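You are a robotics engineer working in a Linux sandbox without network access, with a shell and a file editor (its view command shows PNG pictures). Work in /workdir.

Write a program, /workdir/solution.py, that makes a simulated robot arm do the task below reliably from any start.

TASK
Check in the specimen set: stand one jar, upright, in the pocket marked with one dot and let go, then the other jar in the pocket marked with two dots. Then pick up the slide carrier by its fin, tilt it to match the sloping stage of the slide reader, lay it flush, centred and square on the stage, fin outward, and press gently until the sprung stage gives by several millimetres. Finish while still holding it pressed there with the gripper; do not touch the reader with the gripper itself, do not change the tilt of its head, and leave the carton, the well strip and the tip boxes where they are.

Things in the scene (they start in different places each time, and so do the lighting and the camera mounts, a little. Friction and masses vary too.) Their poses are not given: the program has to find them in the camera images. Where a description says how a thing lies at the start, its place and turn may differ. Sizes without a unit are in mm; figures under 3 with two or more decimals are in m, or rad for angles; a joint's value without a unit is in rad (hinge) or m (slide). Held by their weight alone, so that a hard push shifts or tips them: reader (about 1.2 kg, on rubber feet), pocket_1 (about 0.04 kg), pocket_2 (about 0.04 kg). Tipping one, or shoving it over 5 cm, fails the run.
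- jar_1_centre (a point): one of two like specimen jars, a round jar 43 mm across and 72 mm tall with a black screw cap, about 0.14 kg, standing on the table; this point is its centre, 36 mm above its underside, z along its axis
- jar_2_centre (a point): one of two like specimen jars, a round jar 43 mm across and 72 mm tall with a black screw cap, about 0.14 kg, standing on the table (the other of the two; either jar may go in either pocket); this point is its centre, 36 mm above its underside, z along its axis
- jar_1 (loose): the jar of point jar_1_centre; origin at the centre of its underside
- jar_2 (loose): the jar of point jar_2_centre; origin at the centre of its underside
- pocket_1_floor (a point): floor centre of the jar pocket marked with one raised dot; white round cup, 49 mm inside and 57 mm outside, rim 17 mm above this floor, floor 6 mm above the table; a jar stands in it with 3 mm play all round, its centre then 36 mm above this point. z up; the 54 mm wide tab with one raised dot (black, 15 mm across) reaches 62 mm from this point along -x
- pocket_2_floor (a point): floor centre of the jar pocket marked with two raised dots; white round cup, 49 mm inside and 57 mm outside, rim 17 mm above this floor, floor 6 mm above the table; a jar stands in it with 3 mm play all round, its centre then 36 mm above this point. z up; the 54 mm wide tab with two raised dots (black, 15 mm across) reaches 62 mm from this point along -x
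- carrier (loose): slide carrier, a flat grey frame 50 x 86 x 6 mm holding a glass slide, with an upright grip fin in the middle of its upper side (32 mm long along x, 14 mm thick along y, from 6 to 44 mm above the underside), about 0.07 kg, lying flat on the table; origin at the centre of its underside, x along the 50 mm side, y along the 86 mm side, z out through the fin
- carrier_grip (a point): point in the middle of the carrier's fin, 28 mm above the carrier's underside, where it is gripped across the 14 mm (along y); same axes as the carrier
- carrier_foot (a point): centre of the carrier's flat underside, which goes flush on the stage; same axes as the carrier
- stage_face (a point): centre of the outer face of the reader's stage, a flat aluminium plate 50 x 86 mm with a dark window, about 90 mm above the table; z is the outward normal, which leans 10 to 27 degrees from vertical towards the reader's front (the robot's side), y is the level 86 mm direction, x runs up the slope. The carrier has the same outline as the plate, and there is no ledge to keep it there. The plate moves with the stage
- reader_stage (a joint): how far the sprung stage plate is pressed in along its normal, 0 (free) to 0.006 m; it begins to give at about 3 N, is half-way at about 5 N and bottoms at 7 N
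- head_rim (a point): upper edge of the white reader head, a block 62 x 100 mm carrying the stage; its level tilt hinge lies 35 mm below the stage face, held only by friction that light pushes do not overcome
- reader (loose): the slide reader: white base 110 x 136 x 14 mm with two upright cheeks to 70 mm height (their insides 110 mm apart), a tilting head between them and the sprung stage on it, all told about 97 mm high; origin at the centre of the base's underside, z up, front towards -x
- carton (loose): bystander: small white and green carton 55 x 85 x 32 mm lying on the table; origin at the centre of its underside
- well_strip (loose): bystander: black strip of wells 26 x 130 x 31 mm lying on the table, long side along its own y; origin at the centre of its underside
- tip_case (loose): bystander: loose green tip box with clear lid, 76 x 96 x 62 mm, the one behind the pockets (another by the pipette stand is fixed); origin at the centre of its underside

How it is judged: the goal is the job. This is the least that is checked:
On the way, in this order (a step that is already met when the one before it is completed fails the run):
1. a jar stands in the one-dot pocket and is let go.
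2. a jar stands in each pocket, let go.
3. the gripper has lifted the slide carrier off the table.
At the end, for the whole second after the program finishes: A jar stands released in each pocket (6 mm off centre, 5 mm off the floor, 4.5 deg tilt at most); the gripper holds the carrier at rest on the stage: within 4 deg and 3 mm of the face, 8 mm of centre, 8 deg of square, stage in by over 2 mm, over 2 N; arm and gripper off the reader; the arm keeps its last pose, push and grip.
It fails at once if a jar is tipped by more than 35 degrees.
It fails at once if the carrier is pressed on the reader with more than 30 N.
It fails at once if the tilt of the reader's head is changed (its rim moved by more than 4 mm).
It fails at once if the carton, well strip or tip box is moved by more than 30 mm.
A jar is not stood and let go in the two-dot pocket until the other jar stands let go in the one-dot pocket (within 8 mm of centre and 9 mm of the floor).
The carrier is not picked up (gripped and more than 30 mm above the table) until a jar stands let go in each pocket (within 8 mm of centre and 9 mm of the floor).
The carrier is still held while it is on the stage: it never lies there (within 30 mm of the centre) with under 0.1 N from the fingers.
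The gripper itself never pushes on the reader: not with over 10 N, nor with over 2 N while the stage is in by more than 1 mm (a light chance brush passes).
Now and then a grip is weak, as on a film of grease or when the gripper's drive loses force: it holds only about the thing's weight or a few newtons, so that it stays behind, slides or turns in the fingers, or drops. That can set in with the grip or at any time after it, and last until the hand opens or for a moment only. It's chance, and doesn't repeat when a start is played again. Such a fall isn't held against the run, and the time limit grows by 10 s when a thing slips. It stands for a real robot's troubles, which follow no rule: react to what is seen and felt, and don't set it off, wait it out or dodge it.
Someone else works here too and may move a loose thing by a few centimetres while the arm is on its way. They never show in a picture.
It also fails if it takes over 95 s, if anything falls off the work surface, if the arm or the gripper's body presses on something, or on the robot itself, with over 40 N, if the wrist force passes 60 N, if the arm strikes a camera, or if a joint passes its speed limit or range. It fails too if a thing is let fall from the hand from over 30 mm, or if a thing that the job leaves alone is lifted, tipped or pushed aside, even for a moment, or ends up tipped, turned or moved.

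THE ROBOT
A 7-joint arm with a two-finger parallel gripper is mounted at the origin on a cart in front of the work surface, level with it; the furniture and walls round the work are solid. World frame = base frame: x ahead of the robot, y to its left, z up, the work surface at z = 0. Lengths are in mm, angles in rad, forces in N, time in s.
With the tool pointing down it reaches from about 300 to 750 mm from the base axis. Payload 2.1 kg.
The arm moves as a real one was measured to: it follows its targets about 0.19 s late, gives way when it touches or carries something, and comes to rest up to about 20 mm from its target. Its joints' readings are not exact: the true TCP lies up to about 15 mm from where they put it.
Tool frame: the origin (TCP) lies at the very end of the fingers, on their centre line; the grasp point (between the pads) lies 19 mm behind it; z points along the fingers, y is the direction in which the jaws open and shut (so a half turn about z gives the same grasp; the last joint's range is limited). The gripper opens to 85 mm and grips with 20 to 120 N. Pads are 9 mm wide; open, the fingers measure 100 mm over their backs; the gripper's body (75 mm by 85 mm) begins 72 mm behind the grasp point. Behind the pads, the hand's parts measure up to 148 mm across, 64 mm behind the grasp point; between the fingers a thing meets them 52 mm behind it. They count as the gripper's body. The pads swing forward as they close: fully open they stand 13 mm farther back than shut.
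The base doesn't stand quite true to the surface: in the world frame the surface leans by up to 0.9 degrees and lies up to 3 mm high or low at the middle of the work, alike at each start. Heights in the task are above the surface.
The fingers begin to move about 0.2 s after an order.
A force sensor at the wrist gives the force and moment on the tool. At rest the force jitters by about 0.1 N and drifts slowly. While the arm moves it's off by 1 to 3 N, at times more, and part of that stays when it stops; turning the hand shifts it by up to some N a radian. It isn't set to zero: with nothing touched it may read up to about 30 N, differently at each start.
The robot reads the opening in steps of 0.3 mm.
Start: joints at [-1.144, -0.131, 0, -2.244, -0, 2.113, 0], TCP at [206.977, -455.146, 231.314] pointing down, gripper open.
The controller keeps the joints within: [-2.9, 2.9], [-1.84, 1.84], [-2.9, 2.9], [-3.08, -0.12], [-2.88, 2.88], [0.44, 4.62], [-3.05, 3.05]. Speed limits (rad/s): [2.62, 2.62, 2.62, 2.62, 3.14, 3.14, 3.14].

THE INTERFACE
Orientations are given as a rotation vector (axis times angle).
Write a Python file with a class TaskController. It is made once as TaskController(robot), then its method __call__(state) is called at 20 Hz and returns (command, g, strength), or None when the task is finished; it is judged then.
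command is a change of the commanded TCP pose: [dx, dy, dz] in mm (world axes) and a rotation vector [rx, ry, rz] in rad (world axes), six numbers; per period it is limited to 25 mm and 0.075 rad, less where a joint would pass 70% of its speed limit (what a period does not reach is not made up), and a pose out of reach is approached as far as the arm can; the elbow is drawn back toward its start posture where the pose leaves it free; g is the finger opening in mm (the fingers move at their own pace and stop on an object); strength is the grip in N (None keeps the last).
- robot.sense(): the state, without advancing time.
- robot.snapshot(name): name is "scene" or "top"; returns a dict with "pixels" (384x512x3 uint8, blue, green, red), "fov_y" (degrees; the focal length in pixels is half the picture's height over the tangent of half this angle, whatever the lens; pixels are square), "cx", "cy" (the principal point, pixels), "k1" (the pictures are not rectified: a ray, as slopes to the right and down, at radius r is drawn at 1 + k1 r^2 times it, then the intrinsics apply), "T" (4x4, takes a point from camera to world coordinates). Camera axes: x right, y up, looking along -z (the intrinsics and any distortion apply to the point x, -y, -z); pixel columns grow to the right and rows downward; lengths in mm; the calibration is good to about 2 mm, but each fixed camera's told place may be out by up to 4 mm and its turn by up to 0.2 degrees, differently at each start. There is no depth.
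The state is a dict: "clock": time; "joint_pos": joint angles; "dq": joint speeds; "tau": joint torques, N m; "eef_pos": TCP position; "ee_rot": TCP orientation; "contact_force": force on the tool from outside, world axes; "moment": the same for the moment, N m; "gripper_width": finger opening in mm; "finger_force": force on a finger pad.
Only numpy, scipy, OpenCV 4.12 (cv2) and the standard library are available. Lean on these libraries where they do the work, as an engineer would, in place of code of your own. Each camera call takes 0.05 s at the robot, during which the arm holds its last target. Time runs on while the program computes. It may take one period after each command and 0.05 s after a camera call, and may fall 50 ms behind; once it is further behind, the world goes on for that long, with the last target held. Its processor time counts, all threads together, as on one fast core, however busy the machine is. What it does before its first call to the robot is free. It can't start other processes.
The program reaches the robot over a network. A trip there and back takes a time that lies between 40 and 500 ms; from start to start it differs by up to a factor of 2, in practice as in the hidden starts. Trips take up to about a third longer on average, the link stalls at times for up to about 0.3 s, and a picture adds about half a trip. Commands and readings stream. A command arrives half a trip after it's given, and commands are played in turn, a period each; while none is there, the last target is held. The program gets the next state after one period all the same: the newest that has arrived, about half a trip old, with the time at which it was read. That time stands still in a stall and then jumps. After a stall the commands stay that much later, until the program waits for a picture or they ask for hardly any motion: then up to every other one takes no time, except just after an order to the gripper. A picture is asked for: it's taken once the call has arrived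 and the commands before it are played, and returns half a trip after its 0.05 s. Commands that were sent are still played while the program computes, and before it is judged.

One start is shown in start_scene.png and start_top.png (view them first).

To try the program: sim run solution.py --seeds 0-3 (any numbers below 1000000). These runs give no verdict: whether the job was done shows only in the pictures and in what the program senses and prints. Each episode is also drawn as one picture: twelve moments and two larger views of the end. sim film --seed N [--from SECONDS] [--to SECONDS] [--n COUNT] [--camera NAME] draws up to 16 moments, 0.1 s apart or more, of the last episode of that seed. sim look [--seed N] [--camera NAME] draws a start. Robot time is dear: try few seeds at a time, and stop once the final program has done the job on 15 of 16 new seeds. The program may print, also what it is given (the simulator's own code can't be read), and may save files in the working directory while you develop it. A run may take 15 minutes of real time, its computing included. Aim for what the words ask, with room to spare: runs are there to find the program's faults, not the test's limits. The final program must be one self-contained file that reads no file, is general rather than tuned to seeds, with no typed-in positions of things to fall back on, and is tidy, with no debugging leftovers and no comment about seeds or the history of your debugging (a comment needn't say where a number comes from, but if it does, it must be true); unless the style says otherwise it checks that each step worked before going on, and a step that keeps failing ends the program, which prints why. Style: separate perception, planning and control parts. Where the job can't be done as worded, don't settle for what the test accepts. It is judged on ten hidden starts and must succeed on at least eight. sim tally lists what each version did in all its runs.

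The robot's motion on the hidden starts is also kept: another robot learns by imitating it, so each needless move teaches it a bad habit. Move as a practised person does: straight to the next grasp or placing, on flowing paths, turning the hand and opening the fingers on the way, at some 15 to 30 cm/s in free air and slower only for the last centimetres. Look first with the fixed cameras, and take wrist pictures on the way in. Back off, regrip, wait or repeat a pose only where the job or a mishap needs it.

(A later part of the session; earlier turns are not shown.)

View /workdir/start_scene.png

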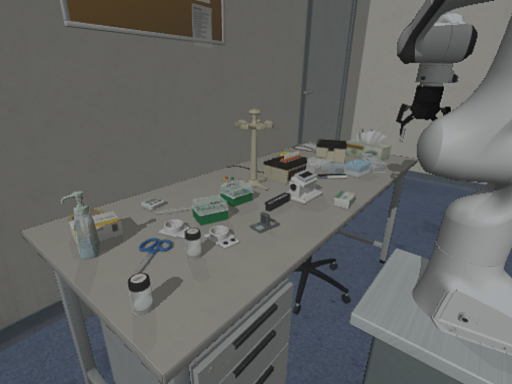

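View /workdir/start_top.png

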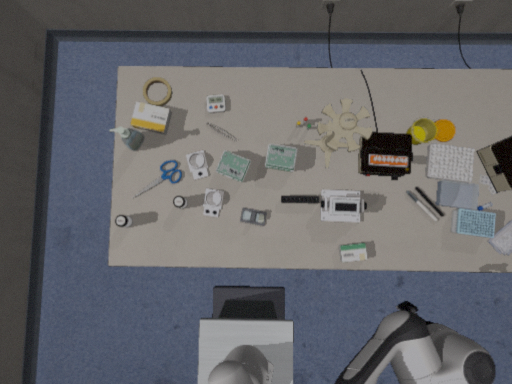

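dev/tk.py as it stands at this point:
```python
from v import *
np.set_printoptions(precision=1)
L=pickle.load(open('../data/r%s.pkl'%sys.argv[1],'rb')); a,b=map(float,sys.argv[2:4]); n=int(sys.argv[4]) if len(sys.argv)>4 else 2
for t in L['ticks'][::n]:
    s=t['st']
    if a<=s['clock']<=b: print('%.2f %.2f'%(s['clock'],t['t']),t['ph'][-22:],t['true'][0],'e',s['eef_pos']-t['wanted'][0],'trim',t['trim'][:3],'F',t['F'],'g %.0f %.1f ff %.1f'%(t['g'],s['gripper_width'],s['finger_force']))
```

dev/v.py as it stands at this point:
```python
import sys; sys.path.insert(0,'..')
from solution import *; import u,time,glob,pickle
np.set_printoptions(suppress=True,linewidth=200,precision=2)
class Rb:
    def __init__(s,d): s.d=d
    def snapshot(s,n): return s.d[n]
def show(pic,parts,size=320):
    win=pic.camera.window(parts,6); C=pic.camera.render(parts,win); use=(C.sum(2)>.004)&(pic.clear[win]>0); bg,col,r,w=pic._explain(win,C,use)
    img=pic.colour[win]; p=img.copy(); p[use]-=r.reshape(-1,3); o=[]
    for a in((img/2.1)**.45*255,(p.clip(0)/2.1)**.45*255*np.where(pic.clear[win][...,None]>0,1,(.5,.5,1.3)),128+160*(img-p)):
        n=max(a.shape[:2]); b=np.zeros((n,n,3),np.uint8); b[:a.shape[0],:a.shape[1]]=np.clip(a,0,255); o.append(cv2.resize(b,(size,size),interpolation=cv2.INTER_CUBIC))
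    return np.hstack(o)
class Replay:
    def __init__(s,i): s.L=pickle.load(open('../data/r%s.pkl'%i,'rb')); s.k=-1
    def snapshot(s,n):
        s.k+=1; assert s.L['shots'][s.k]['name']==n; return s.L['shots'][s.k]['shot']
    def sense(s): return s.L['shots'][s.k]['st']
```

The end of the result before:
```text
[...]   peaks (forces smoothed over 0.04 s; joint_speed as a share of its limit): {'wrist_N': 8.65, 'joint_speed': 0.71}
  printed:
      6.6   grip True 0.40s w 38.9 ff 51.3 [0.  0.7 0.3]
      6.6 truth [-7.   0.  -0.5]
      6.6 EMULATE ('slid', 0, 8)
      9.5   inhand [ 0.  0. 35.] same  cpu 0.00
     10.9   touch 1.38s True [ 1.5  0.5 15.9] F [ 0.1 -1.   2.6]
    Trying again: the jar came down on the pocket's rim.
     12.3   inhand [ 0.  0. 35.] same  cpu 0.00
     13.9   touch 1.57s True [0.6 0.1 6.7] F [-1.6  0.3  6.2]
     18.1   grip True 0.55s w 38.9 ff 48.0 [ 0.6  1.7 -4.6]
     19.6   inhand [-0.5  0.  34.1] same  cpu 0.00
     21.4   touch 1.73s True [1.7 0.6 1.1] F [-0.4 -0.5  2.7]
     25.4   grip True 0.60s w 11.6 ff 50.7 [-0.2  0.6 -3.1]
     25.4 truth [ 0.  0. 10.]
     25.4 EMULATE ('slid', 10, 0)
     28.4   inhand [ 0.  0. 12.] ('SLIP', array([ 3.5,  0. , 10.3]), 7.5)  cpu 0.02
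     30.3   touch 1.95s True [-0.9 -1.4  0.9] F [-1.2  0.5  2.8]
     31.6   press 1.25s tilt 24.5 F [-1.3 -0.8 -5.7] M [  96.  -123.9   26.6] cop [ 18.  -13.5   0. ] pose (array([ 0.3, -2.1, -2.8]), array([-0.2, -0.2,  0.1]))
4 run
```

```bash
cd /workdir; sim film --seed 12 --from 19 --to 20.6 --n 12 --camera scene; ls -t pics | head -7; cd dev; export OMP_NUM_THREADS=1 OPENBLAS_NUM_THREADS=1; python tk.py 13 29.2 32 2;  python tk.py 14 35.4 37 2; python tk.py 14 21.9 23.5 2
```

```text
picture: /workdir/pics/part_0_12.png
part_0_12.png
film_75_15.png
film_75_14.png
film_75_13.png
film_75_12.png
film_71_10.png
film_71_9.png
29.23 29.23 pick/grip [423.1 -26.   15.3] e [-0.3  3.9  1. ] trim [-0.7 -0.8 -1.8] F [ 0.6  0.1 -0.6] g 0 23.5 ff 0.0
29.33 29.33 carrier/approach/carry [423.7 -27.1  15.6] e [0.3 2.7 1.2] trim [-0.7 -1.3 -2. ] F [-0.2 -0.4  0.1] g 0 12.3 ff 51.0
29.43 29.43 carrier/approach/carry [424.1 -28.5  15.6] e [ 0.7  1.4 -0.6] trim [-0.8 -1.5 -2.2] F [ 0.   0.3 -0.3] g 0 12.3 ff 51.2
29.53 29.53 carrier/approach/carry [424.2 -29.7  15.6] e [ 0.7  0.4 -7.1] trim [-0.9 -1.6 -2.4] F [-0.1  0.5  0.7] g 0 12.3 ff 51.0
29.63 29.63 r/approach/carry/brake [424.  -30.5  15.4] e [  0.5  -0.2 -12.8] trim [-1.  -1.5 -2.4] F [-0.   0.2  0. ] g 0 14.0 ff 4.4
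29.73 29.73 r/approach/carry/brake [424.4 -31.   16.5] e [  0.9  -0.7 -14.2] trim [-1.1 -1.4 -2.4] F [-0.2  0.4 -0.9] g 0 14.0 ff 3.2
29.83 29.83 er/approach/carry/move [425.2 -33.6  22.1] e [ 1.8 -3.5 -7.7] trim [-1.3 -1.  -2.4] F [-0.4  0.2 -0.5] g 0 14.0 ff 2.7
29.93 29.93 er/approach/carry/move [426.  -35.6  29.4] e [ 2.7 -5.8  4.1] trim [-1.7 -0.3 -2.4] F [0.2 0.  0.9] g 0 14.0 ff 2.2
30.02 30.03 er/approach/carry/move [425.7 -35.9  32. ] e [ 2.5 -6.4 13.4] trim [-2.1  0.7 -2.7] F [-0.1 -0.   1.2] g 0 14.0 ff 2.8
30.12 30.13 er/approach/carry/move [424.5 -35.3  31.4] e [ 1.3 -6.1 16.6] trim [-2.3  1.5 -3.1] F [-0.1 -0.5  0.1] g 0 14.0 ff 3.2
30.23 30.23 er/approach/carry/move [423.7 -33.3  27.4] e [ 0.5 -3.9 13.1] trim [-2.4  2.1 -3.1] F [-0.1 -0.6  1.5] g 0 14.0 ff 3.5
30.33 30.33 pproach/carry/close_in [422.9 -31.4  20.5] e [-0.4 -1.7  6.2] trim [-2.3  2.4 -3.1] F [-0.3 -0.1  0.6] g 0 14.0 ff 4.3
30.43 30.43 approach/carry/release [422.6 -30.2  15.7] e [-0.8 -0.2  1.3] trim [-2.3  2.4 -3.1] F [ 0.1 -0.3 -0.1] g 42 14.0 ff 3.4
30.53 30.53 approach/carry/release [422.4 -29.5  14.7] e [-1.   0.5  0.4] trim [-2.3  2.4 -3.1] F [-0.1 -0.4  0. ] g 42 14.0 ff 3.0
30.62 30.63 approach/carry/release [422.5 -29.1  14.7] e [-0.9  0.9  0.4] trim [-2.3  2.4 -3.1] F [ 0.  -0.4  0.3] g 42 14.0 ff 3.1
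30.73 30.73 approach/carry/release [422.5 -28.8  14.7] e [-1.   1.2  0.4] trim [-2.3  2.4 -3.1] F [-0.1 -0.5  0.6] g 42 14.0 ff 3.2
30.82 30.83 approach/carry/release [422.2 -28.8  14.4] e [-1.2  1.2  0.1] trim [-2.3  2.4 -3.1] F [ 0.  -0.4  0.3] g 42 15.0 ff 0.0
30.93 30.93 recover/brake [421.8 -28.7  13.8] e [-1.6  1.2 -0.5] trim [-2.   2.2 -3. ] F [-0.1 -0.2  0.2] g 42 32.4 ff 0.0
31.02 31.03 recover/brake [421.6 -28.7  13.5] e [-1.9  1.3 -0.9] trim [-1.8  2.  -2.9] F [-0.  -0.3  0.3] g 42 41.9 ff 0.0
31.13 31.13 recover/move [421.5 -28.7  13.3] e [-1.9  1.3 -2.9] trim [-1.5  1.8 -2.8] F [0.1 0.  0.1] g 42 41.9 ff 0.0
31.23 31.23 recover/move [421.6 -28.5  13.3] e [ -2.    1.8 -12.4] trim [-1.2  1.6 -2.6] F [0.1 0.1 0. ] g 42 41.9 ff 0.0
31.33 31.33 recover/move [421.8 -28.2  13.4] e [ -1.9   2.7 -29.6] trim [-0.9  1.4 -2.5] F [ 0.1  0.1 -0.1] g 42 41.9 ff 0.0
31.43 31.43 recover/move [422.5 -28.6  14.4] e [ -1.4   3.1 -47.2] trim [-0.8  1.1 -2.4] F [-0.2  0.6 -0.8] g 42 41.9 ff 0.0
31.53 31.53 recover/move [424.3 -31.3  23.2] e [  0.5   0.6 -52. ] trim [-0.8  1.2 -2.4] F [-0.1  0.4 -2.4] g 42 41.9 ff 0.0
31.63 31.63 recover/move [426.3 -32.8  41.3] e [  2.7  -1.2 -38.6] trim [-0.9  1.2 -2.4] F [ 0.2 -1.  -1.3] g 42 41.9 ff 0.0
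31.73 31.73 recover/look/wait [427.2 -31.4  60.3] e [  3.7  -0.5 -19.8] trim [-0.9  1.3 -2.4] F [ 0.3 -0.   0.3] g 42 41.9 ff 0.0
31.82 32.21 pick/approach/reach [423.1 -29.3  80.1] e [ 3.4  1.1 -4. ] trim [-1.   1.2 -2.4] F [-0.5  0.   0.3] g 42 41.9 ff 0.0
35.48 35.49 pick/grip [431.5 147.7  12.1] e [1.  0.6 0.1] trim [-0.6  0.5 -1.3] F [ 0.2 -1.   0.7] g 0 24.9 ff 0.0
35.58 35.59 carrier/approach/carry [431.7 147.7  12.5] e [1.2 0.6 0.4] trim [-0.8  0.4 -1.3] F [0.6 0.3 0.2] g 0 12.3 ff 51.0
35.68 35.69 carrier/approach/carry [431.7 147.7  13.1] e [ 1.3  0.6 -0.8] trim [-1.   0.3 -1.5] F [ 0.4  0.  -0.5] g 0 12.3 ff 50.9
35.79 35.79 carrier/approach/carry [430.8 147.4  12.6] e [ 0.2  0.4 -7.8] trim [-1.   0.2 -1.6] F [ 0.3  0.1 -0.8] g 0 12.3 ff 50.9
35.89 35.89 r/approach/carry/brake [430.3 147.1  12.3] e [ -0.3   0.3 -13.6] trim [-1.   0.2 -1.6] F [-0.4  0.  -0.9] g 0 13.6 ff 9.5
35.99 35.99 r/approach/carry/brake [430.7 147.3  13.4] e [  0.1   0.5 -14.9] trim [-1.   0.2 -1.6] F [-0.3  0.2 -1.4] g 0 13.6 ff 9.0
36.09 36.09 er/approach/carry/move [431.  147.3  18.6] e [ 0.5  0.4 -8.8] trim [-1.1  0.2 -1.6] F [-0.3  0.  -0.7] g 0 13.6 ff 9.0
36.19 36.19 er/approach/carry/move [431.3 147.3  25.7] e [0.9 0.2 2.7] trim [-1.2  0.2 -1.6] F [-0.   0.2  0.4] g 0 13.6 ff 9.0
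36.29 36.29 er/approach/carry/move [431.5 147.3  28.8] e [ 1.1 -0.  12.5] trim [-1.4  0.2 -1.7] F [-0.2  0.   0.6] g 0 13.6 ff 9.0
36.38 36.39 er/approach/carry/move [430.9 147.2  28.4] e [ 0.6 -0.3 15.8] trim [-1.5  0.2 -1.9] F [-0.1  0.4  0.4] g 0 13.6 ff 9.0
36.49 36.49 er/approach/carry/move [430.1 147.   24.2] e [-0.2 -0.4 12.2] trim [-1.4  0.2 -1.9] F [-0.6  0.5  0.8] g 0 13.6 ff 9.0
36.58 36.59 pproach/carry/close_in [429.9 147.1  17.8] e [-0.5 -0.2  5.8] trim [-1.4  0.2 -1.9] F [-0.2  0.4  0.6] g 0 13.6 ff 9.0
36.68 36.69 approach/carry/release [429.6 146.9  12.2] e [-0.9 -0.1  0.3] trim [-1.4  0.2 -1.9] F [-0.1  0.1 -1.1] g 42 13.6 ff 9.0
36.77 36.79 approach/carry/release [429.7 146.8  11.3] e [-0.8 -0.2 -0.7] trim [-1.4  0.2 -1.9] F [ 0.1 -0.   0.8] g 42 13.6 ff 8.8
36.89 36.89 approach/carry/release [429.8 146.8  11.4] e [-0.7 -0.2 -0.6] trim [-1.4  0.2 -1.9] F [0.1 0.2 0.5] g 42 13.6 ff 8.8
36.99 36.99 approach/carry/release [429.7 146.8  11.4] e [-0.7 -0.2 -0.6] trim [-1.4  0.2 -1.9] F [0.1 0.1 0.5] g 42 13.6 ff 8.8
21.97 21.97 stand_jar/touch_down [584.3 -70.1  67.1] e [ 1.1  0.5 13.6] trim [ 0.6 -0.2 -0.5] F [-0.5 -0.2  2. ] g 0 38.9 ff 50.0
22.07 22.07 stand_jar/touch_down [585.6 -70.8  67.6] e [ 2.5 -0.3 18.6] trim [ 0.3 -0.2 -0.8] F [ 0.2 -0.1  1.1] g 0 37.2 ff 52.1
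22.17 22.17 recover/brake [586.1 -71.   67.4] e [ 2.9 -0.6 21.5] trim [-0.2 -0.2 -1.3] F [-1.7  0.1  8. ] g 0 37.2 ff 53.0
22.26 22.27 recover/brake [586.1 -71.1  67.4] e [ 3.  -0.6 22.9] trim [-0.6 -0.2 -2.2] F [-2.6  0.2 10.6] g 0 37.2 ff 53.1
22.36 22.37 recover/move [586.2 -71.1  67.3] e [ 3.1 -0.7 21. ] trim [-1.  -0.1 -3.7] F [-2.1  0.1  7.1] g 0 37.2 ff 53.4
22.47 22.47 recover/move [586.3 -71.2  67.3] e [ 3.1 -0.7 13.8] trim [-1.5 -0.  -5.9] F [-2.8  0.4  9.4] g 0 37.2 ff 53.6
22.56 22.57 recover/move [586.3 -71.3  67.3] e [ 3.2 -0.6  4.9] trim [-2.   0.1 -8.8] F [-3.   0.4 11. ] g 0 37.2 ff 53.7
22.67 22.67 recover/move [586.4 -71.3  67.4] e [ 3.2 -0.4 -0.9] trim [ -2.5   0.2 -11.2] F [-2.3  0.2  7.1] g 0 37.2 ff 53.2
22.77 22.77 recover/move [585.7 -70.8  67.6] e [ 2.6  0.2 -2. ] trim [ -2.8   0.3 -12.2] F [ 0.7  0.1 -2.4] g 0 37.2 ff 52.3
22.86 22.87 recover/move [585.5 -70.7  67.5] e [-0.   0.1 -1.9] trim [ -2.8   0.3 -12.1] F [  4.2  -0.2 -11.2] g 0 37.2 ff 52.4
22.96 22.97 recover/move [585.5 -70.7  67.5] e [ 0.   0.2 -9.1] trim [ -2.8   0.3 -12.1] F [  4.4  -0.2 -10.1] g 0 37.2 ff 52.5
23.06 23.07 recover/move [585.5 -70.7  67.4] e [  0.    0.4 -18. ] trim [ -2.8   0.3 -12. ] F [ 4.4 -0.3 -8.6] g 0 37.2 ff 52.7
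23.17 23.17 recover/move [585.6 -70.6  67.7] e [  0.2   0.6 -23.7] trim [ -2.8   0.2 -11.9] F [  4.1  -0.2 -11.9] g 0 37.2 ff 52.1
23.27 23.27 recover/move [584.6 -70.3  68.8] e [ -0.8   1.  -23.9] trim [ -2.8   0.2 -11.9] F [  3.3  -0.1 -15.7] g 0 37.2 ff 52.0
23.37 23.37 and_jar/approach/carry [583.5 -70.   72.6] e [ -1.8   1.1 -19.4] trim [ -2.6   0.1 -11.9] F [-0.7 -0.4 -4.7] g 0 37.2 ff 52.0
23.47 23.47 and_jar/approach/carry [583.1 -70.1  76.9] e [ -1.7   0.9 -13. ] trim [ -2.2   0.1 -11.5] F [-1.2 -0.3 -4.2] g 0 37.2 ff 52.1
```

View /workdir/pics/part_0_12.png

View /workdir/pics/film_75_15.png

```bash
cd /workdir/dev; export OMP_NUM_THREADS=1 OPENBLAS_NUM_THREADS=1
cat > t8.py <<'E'
from v import *
np.set_printoptions(precision=1)
O=[]; ims=[]
for i in eval(sys.argv[1]):
    R=Replay(i); P=Perception(R); P.survey(); P.registration.mean=R.L['mean']; P.registration._apply()
    pics=[Picture(P.cameras[n],R.L['end'][n],P.WORK_AREA) for n in('top','scene')]
    for p,pl in zip(P.pockets,R.L['places']):
        m=lambda x:placed(JAR.parts,p.kind.pose(pl).shifted(np.r_[x,6])); o=[]
        for q in pics:
            o.append(q.fit(m,np.zeros(2),(1,1)).x if q.best_shift(m([0,0]),JAR.shades,2)[0]>.6 else np.full(2,np.nan))
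        o+=[p.place_from(q.camera)[:2]-pl[:2] if q.camera in p.sightings else np.full(2,np.nan) for q in pics]
        print(i,pl[:2],'jar top/scene',*o[:2],'pocket top/scene',*o[2:]); O.append(np.hstack(o))
print(np.nanmean(O,0),np.nanstd(O,0))
E
python t8.py "range(12,16)"
```

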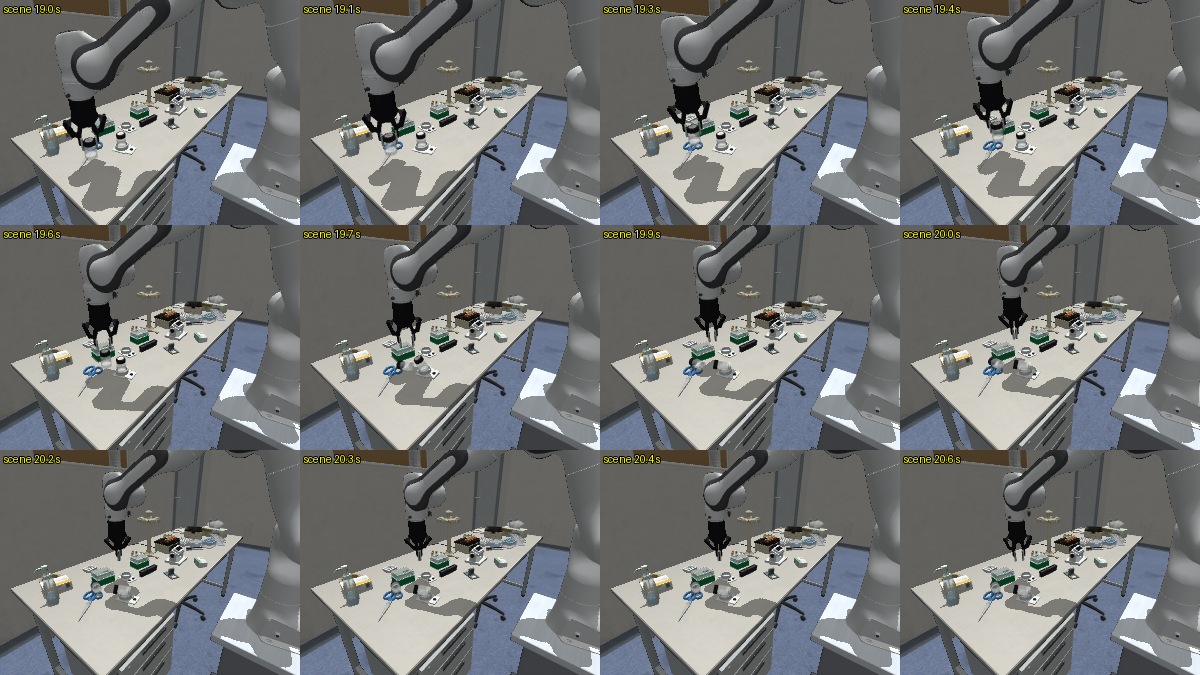

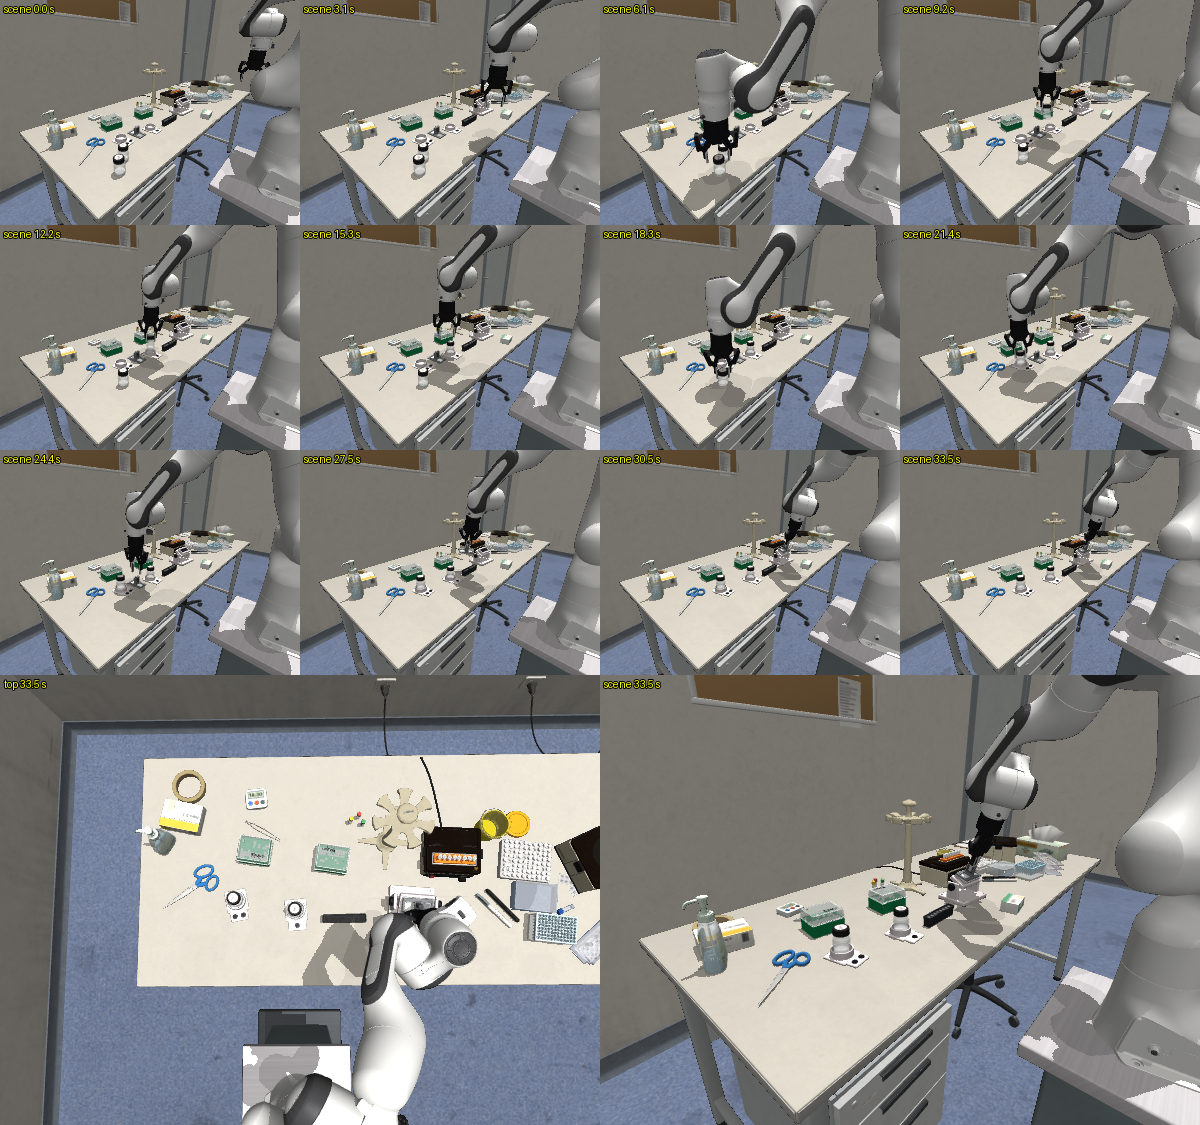

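```text
12 [538.2 203.2] jar top/scene [nan nan] [nan nan] pocket top/scene [ 0.8 -0.9] [nan nan]
12 [661.1  53.8] jar top/scene [nan nan] [nan nan] pocket top/scene [ 0.1 -0.1] [-0.  0.]
13 [707.6 105.8] jar top/scene [1.8 1.5] [ 4.2 -1.1] pocket top/scene [-0.1  0.3] [ 0.1 -0.2]
13 [579.4  51.8] jar top/scene [1.2 0.7] [ 3.4 -1. ] pocket top/scene [-0.1 -0. ] [0. 0.]
14 [658.5  46.4] jar top/scene [-0.2  4.6] [1.  2.6] pocket top/scene [-0.   0.2] [ 0.  -0.1]
14 [582.7 -70.1] jar top/scene [-0.9  1.6] [ 1.5 -1. ] pocket top/scene [-0.1  0.3] [ 0.  -0.1]
15 [554.1  -2.1] jar top/scene [-4.9  4.6] [-2.9  2.5] pocket top/scene [ 0.1 -0.1] [-0.1  0.1]
15 [580.6 181.9] jar top/scene [ 1.5 -0.4] [ 2.6 -1.8] pocket top/scene [0.1 0. ] [-0.1 -0. ]
[-0.2  2.1  1.6  0.   0.1 -0.   0.  -0. ] [2.3 1.9 2.3 1.8 0.3 0.4 0.  0.1]
```

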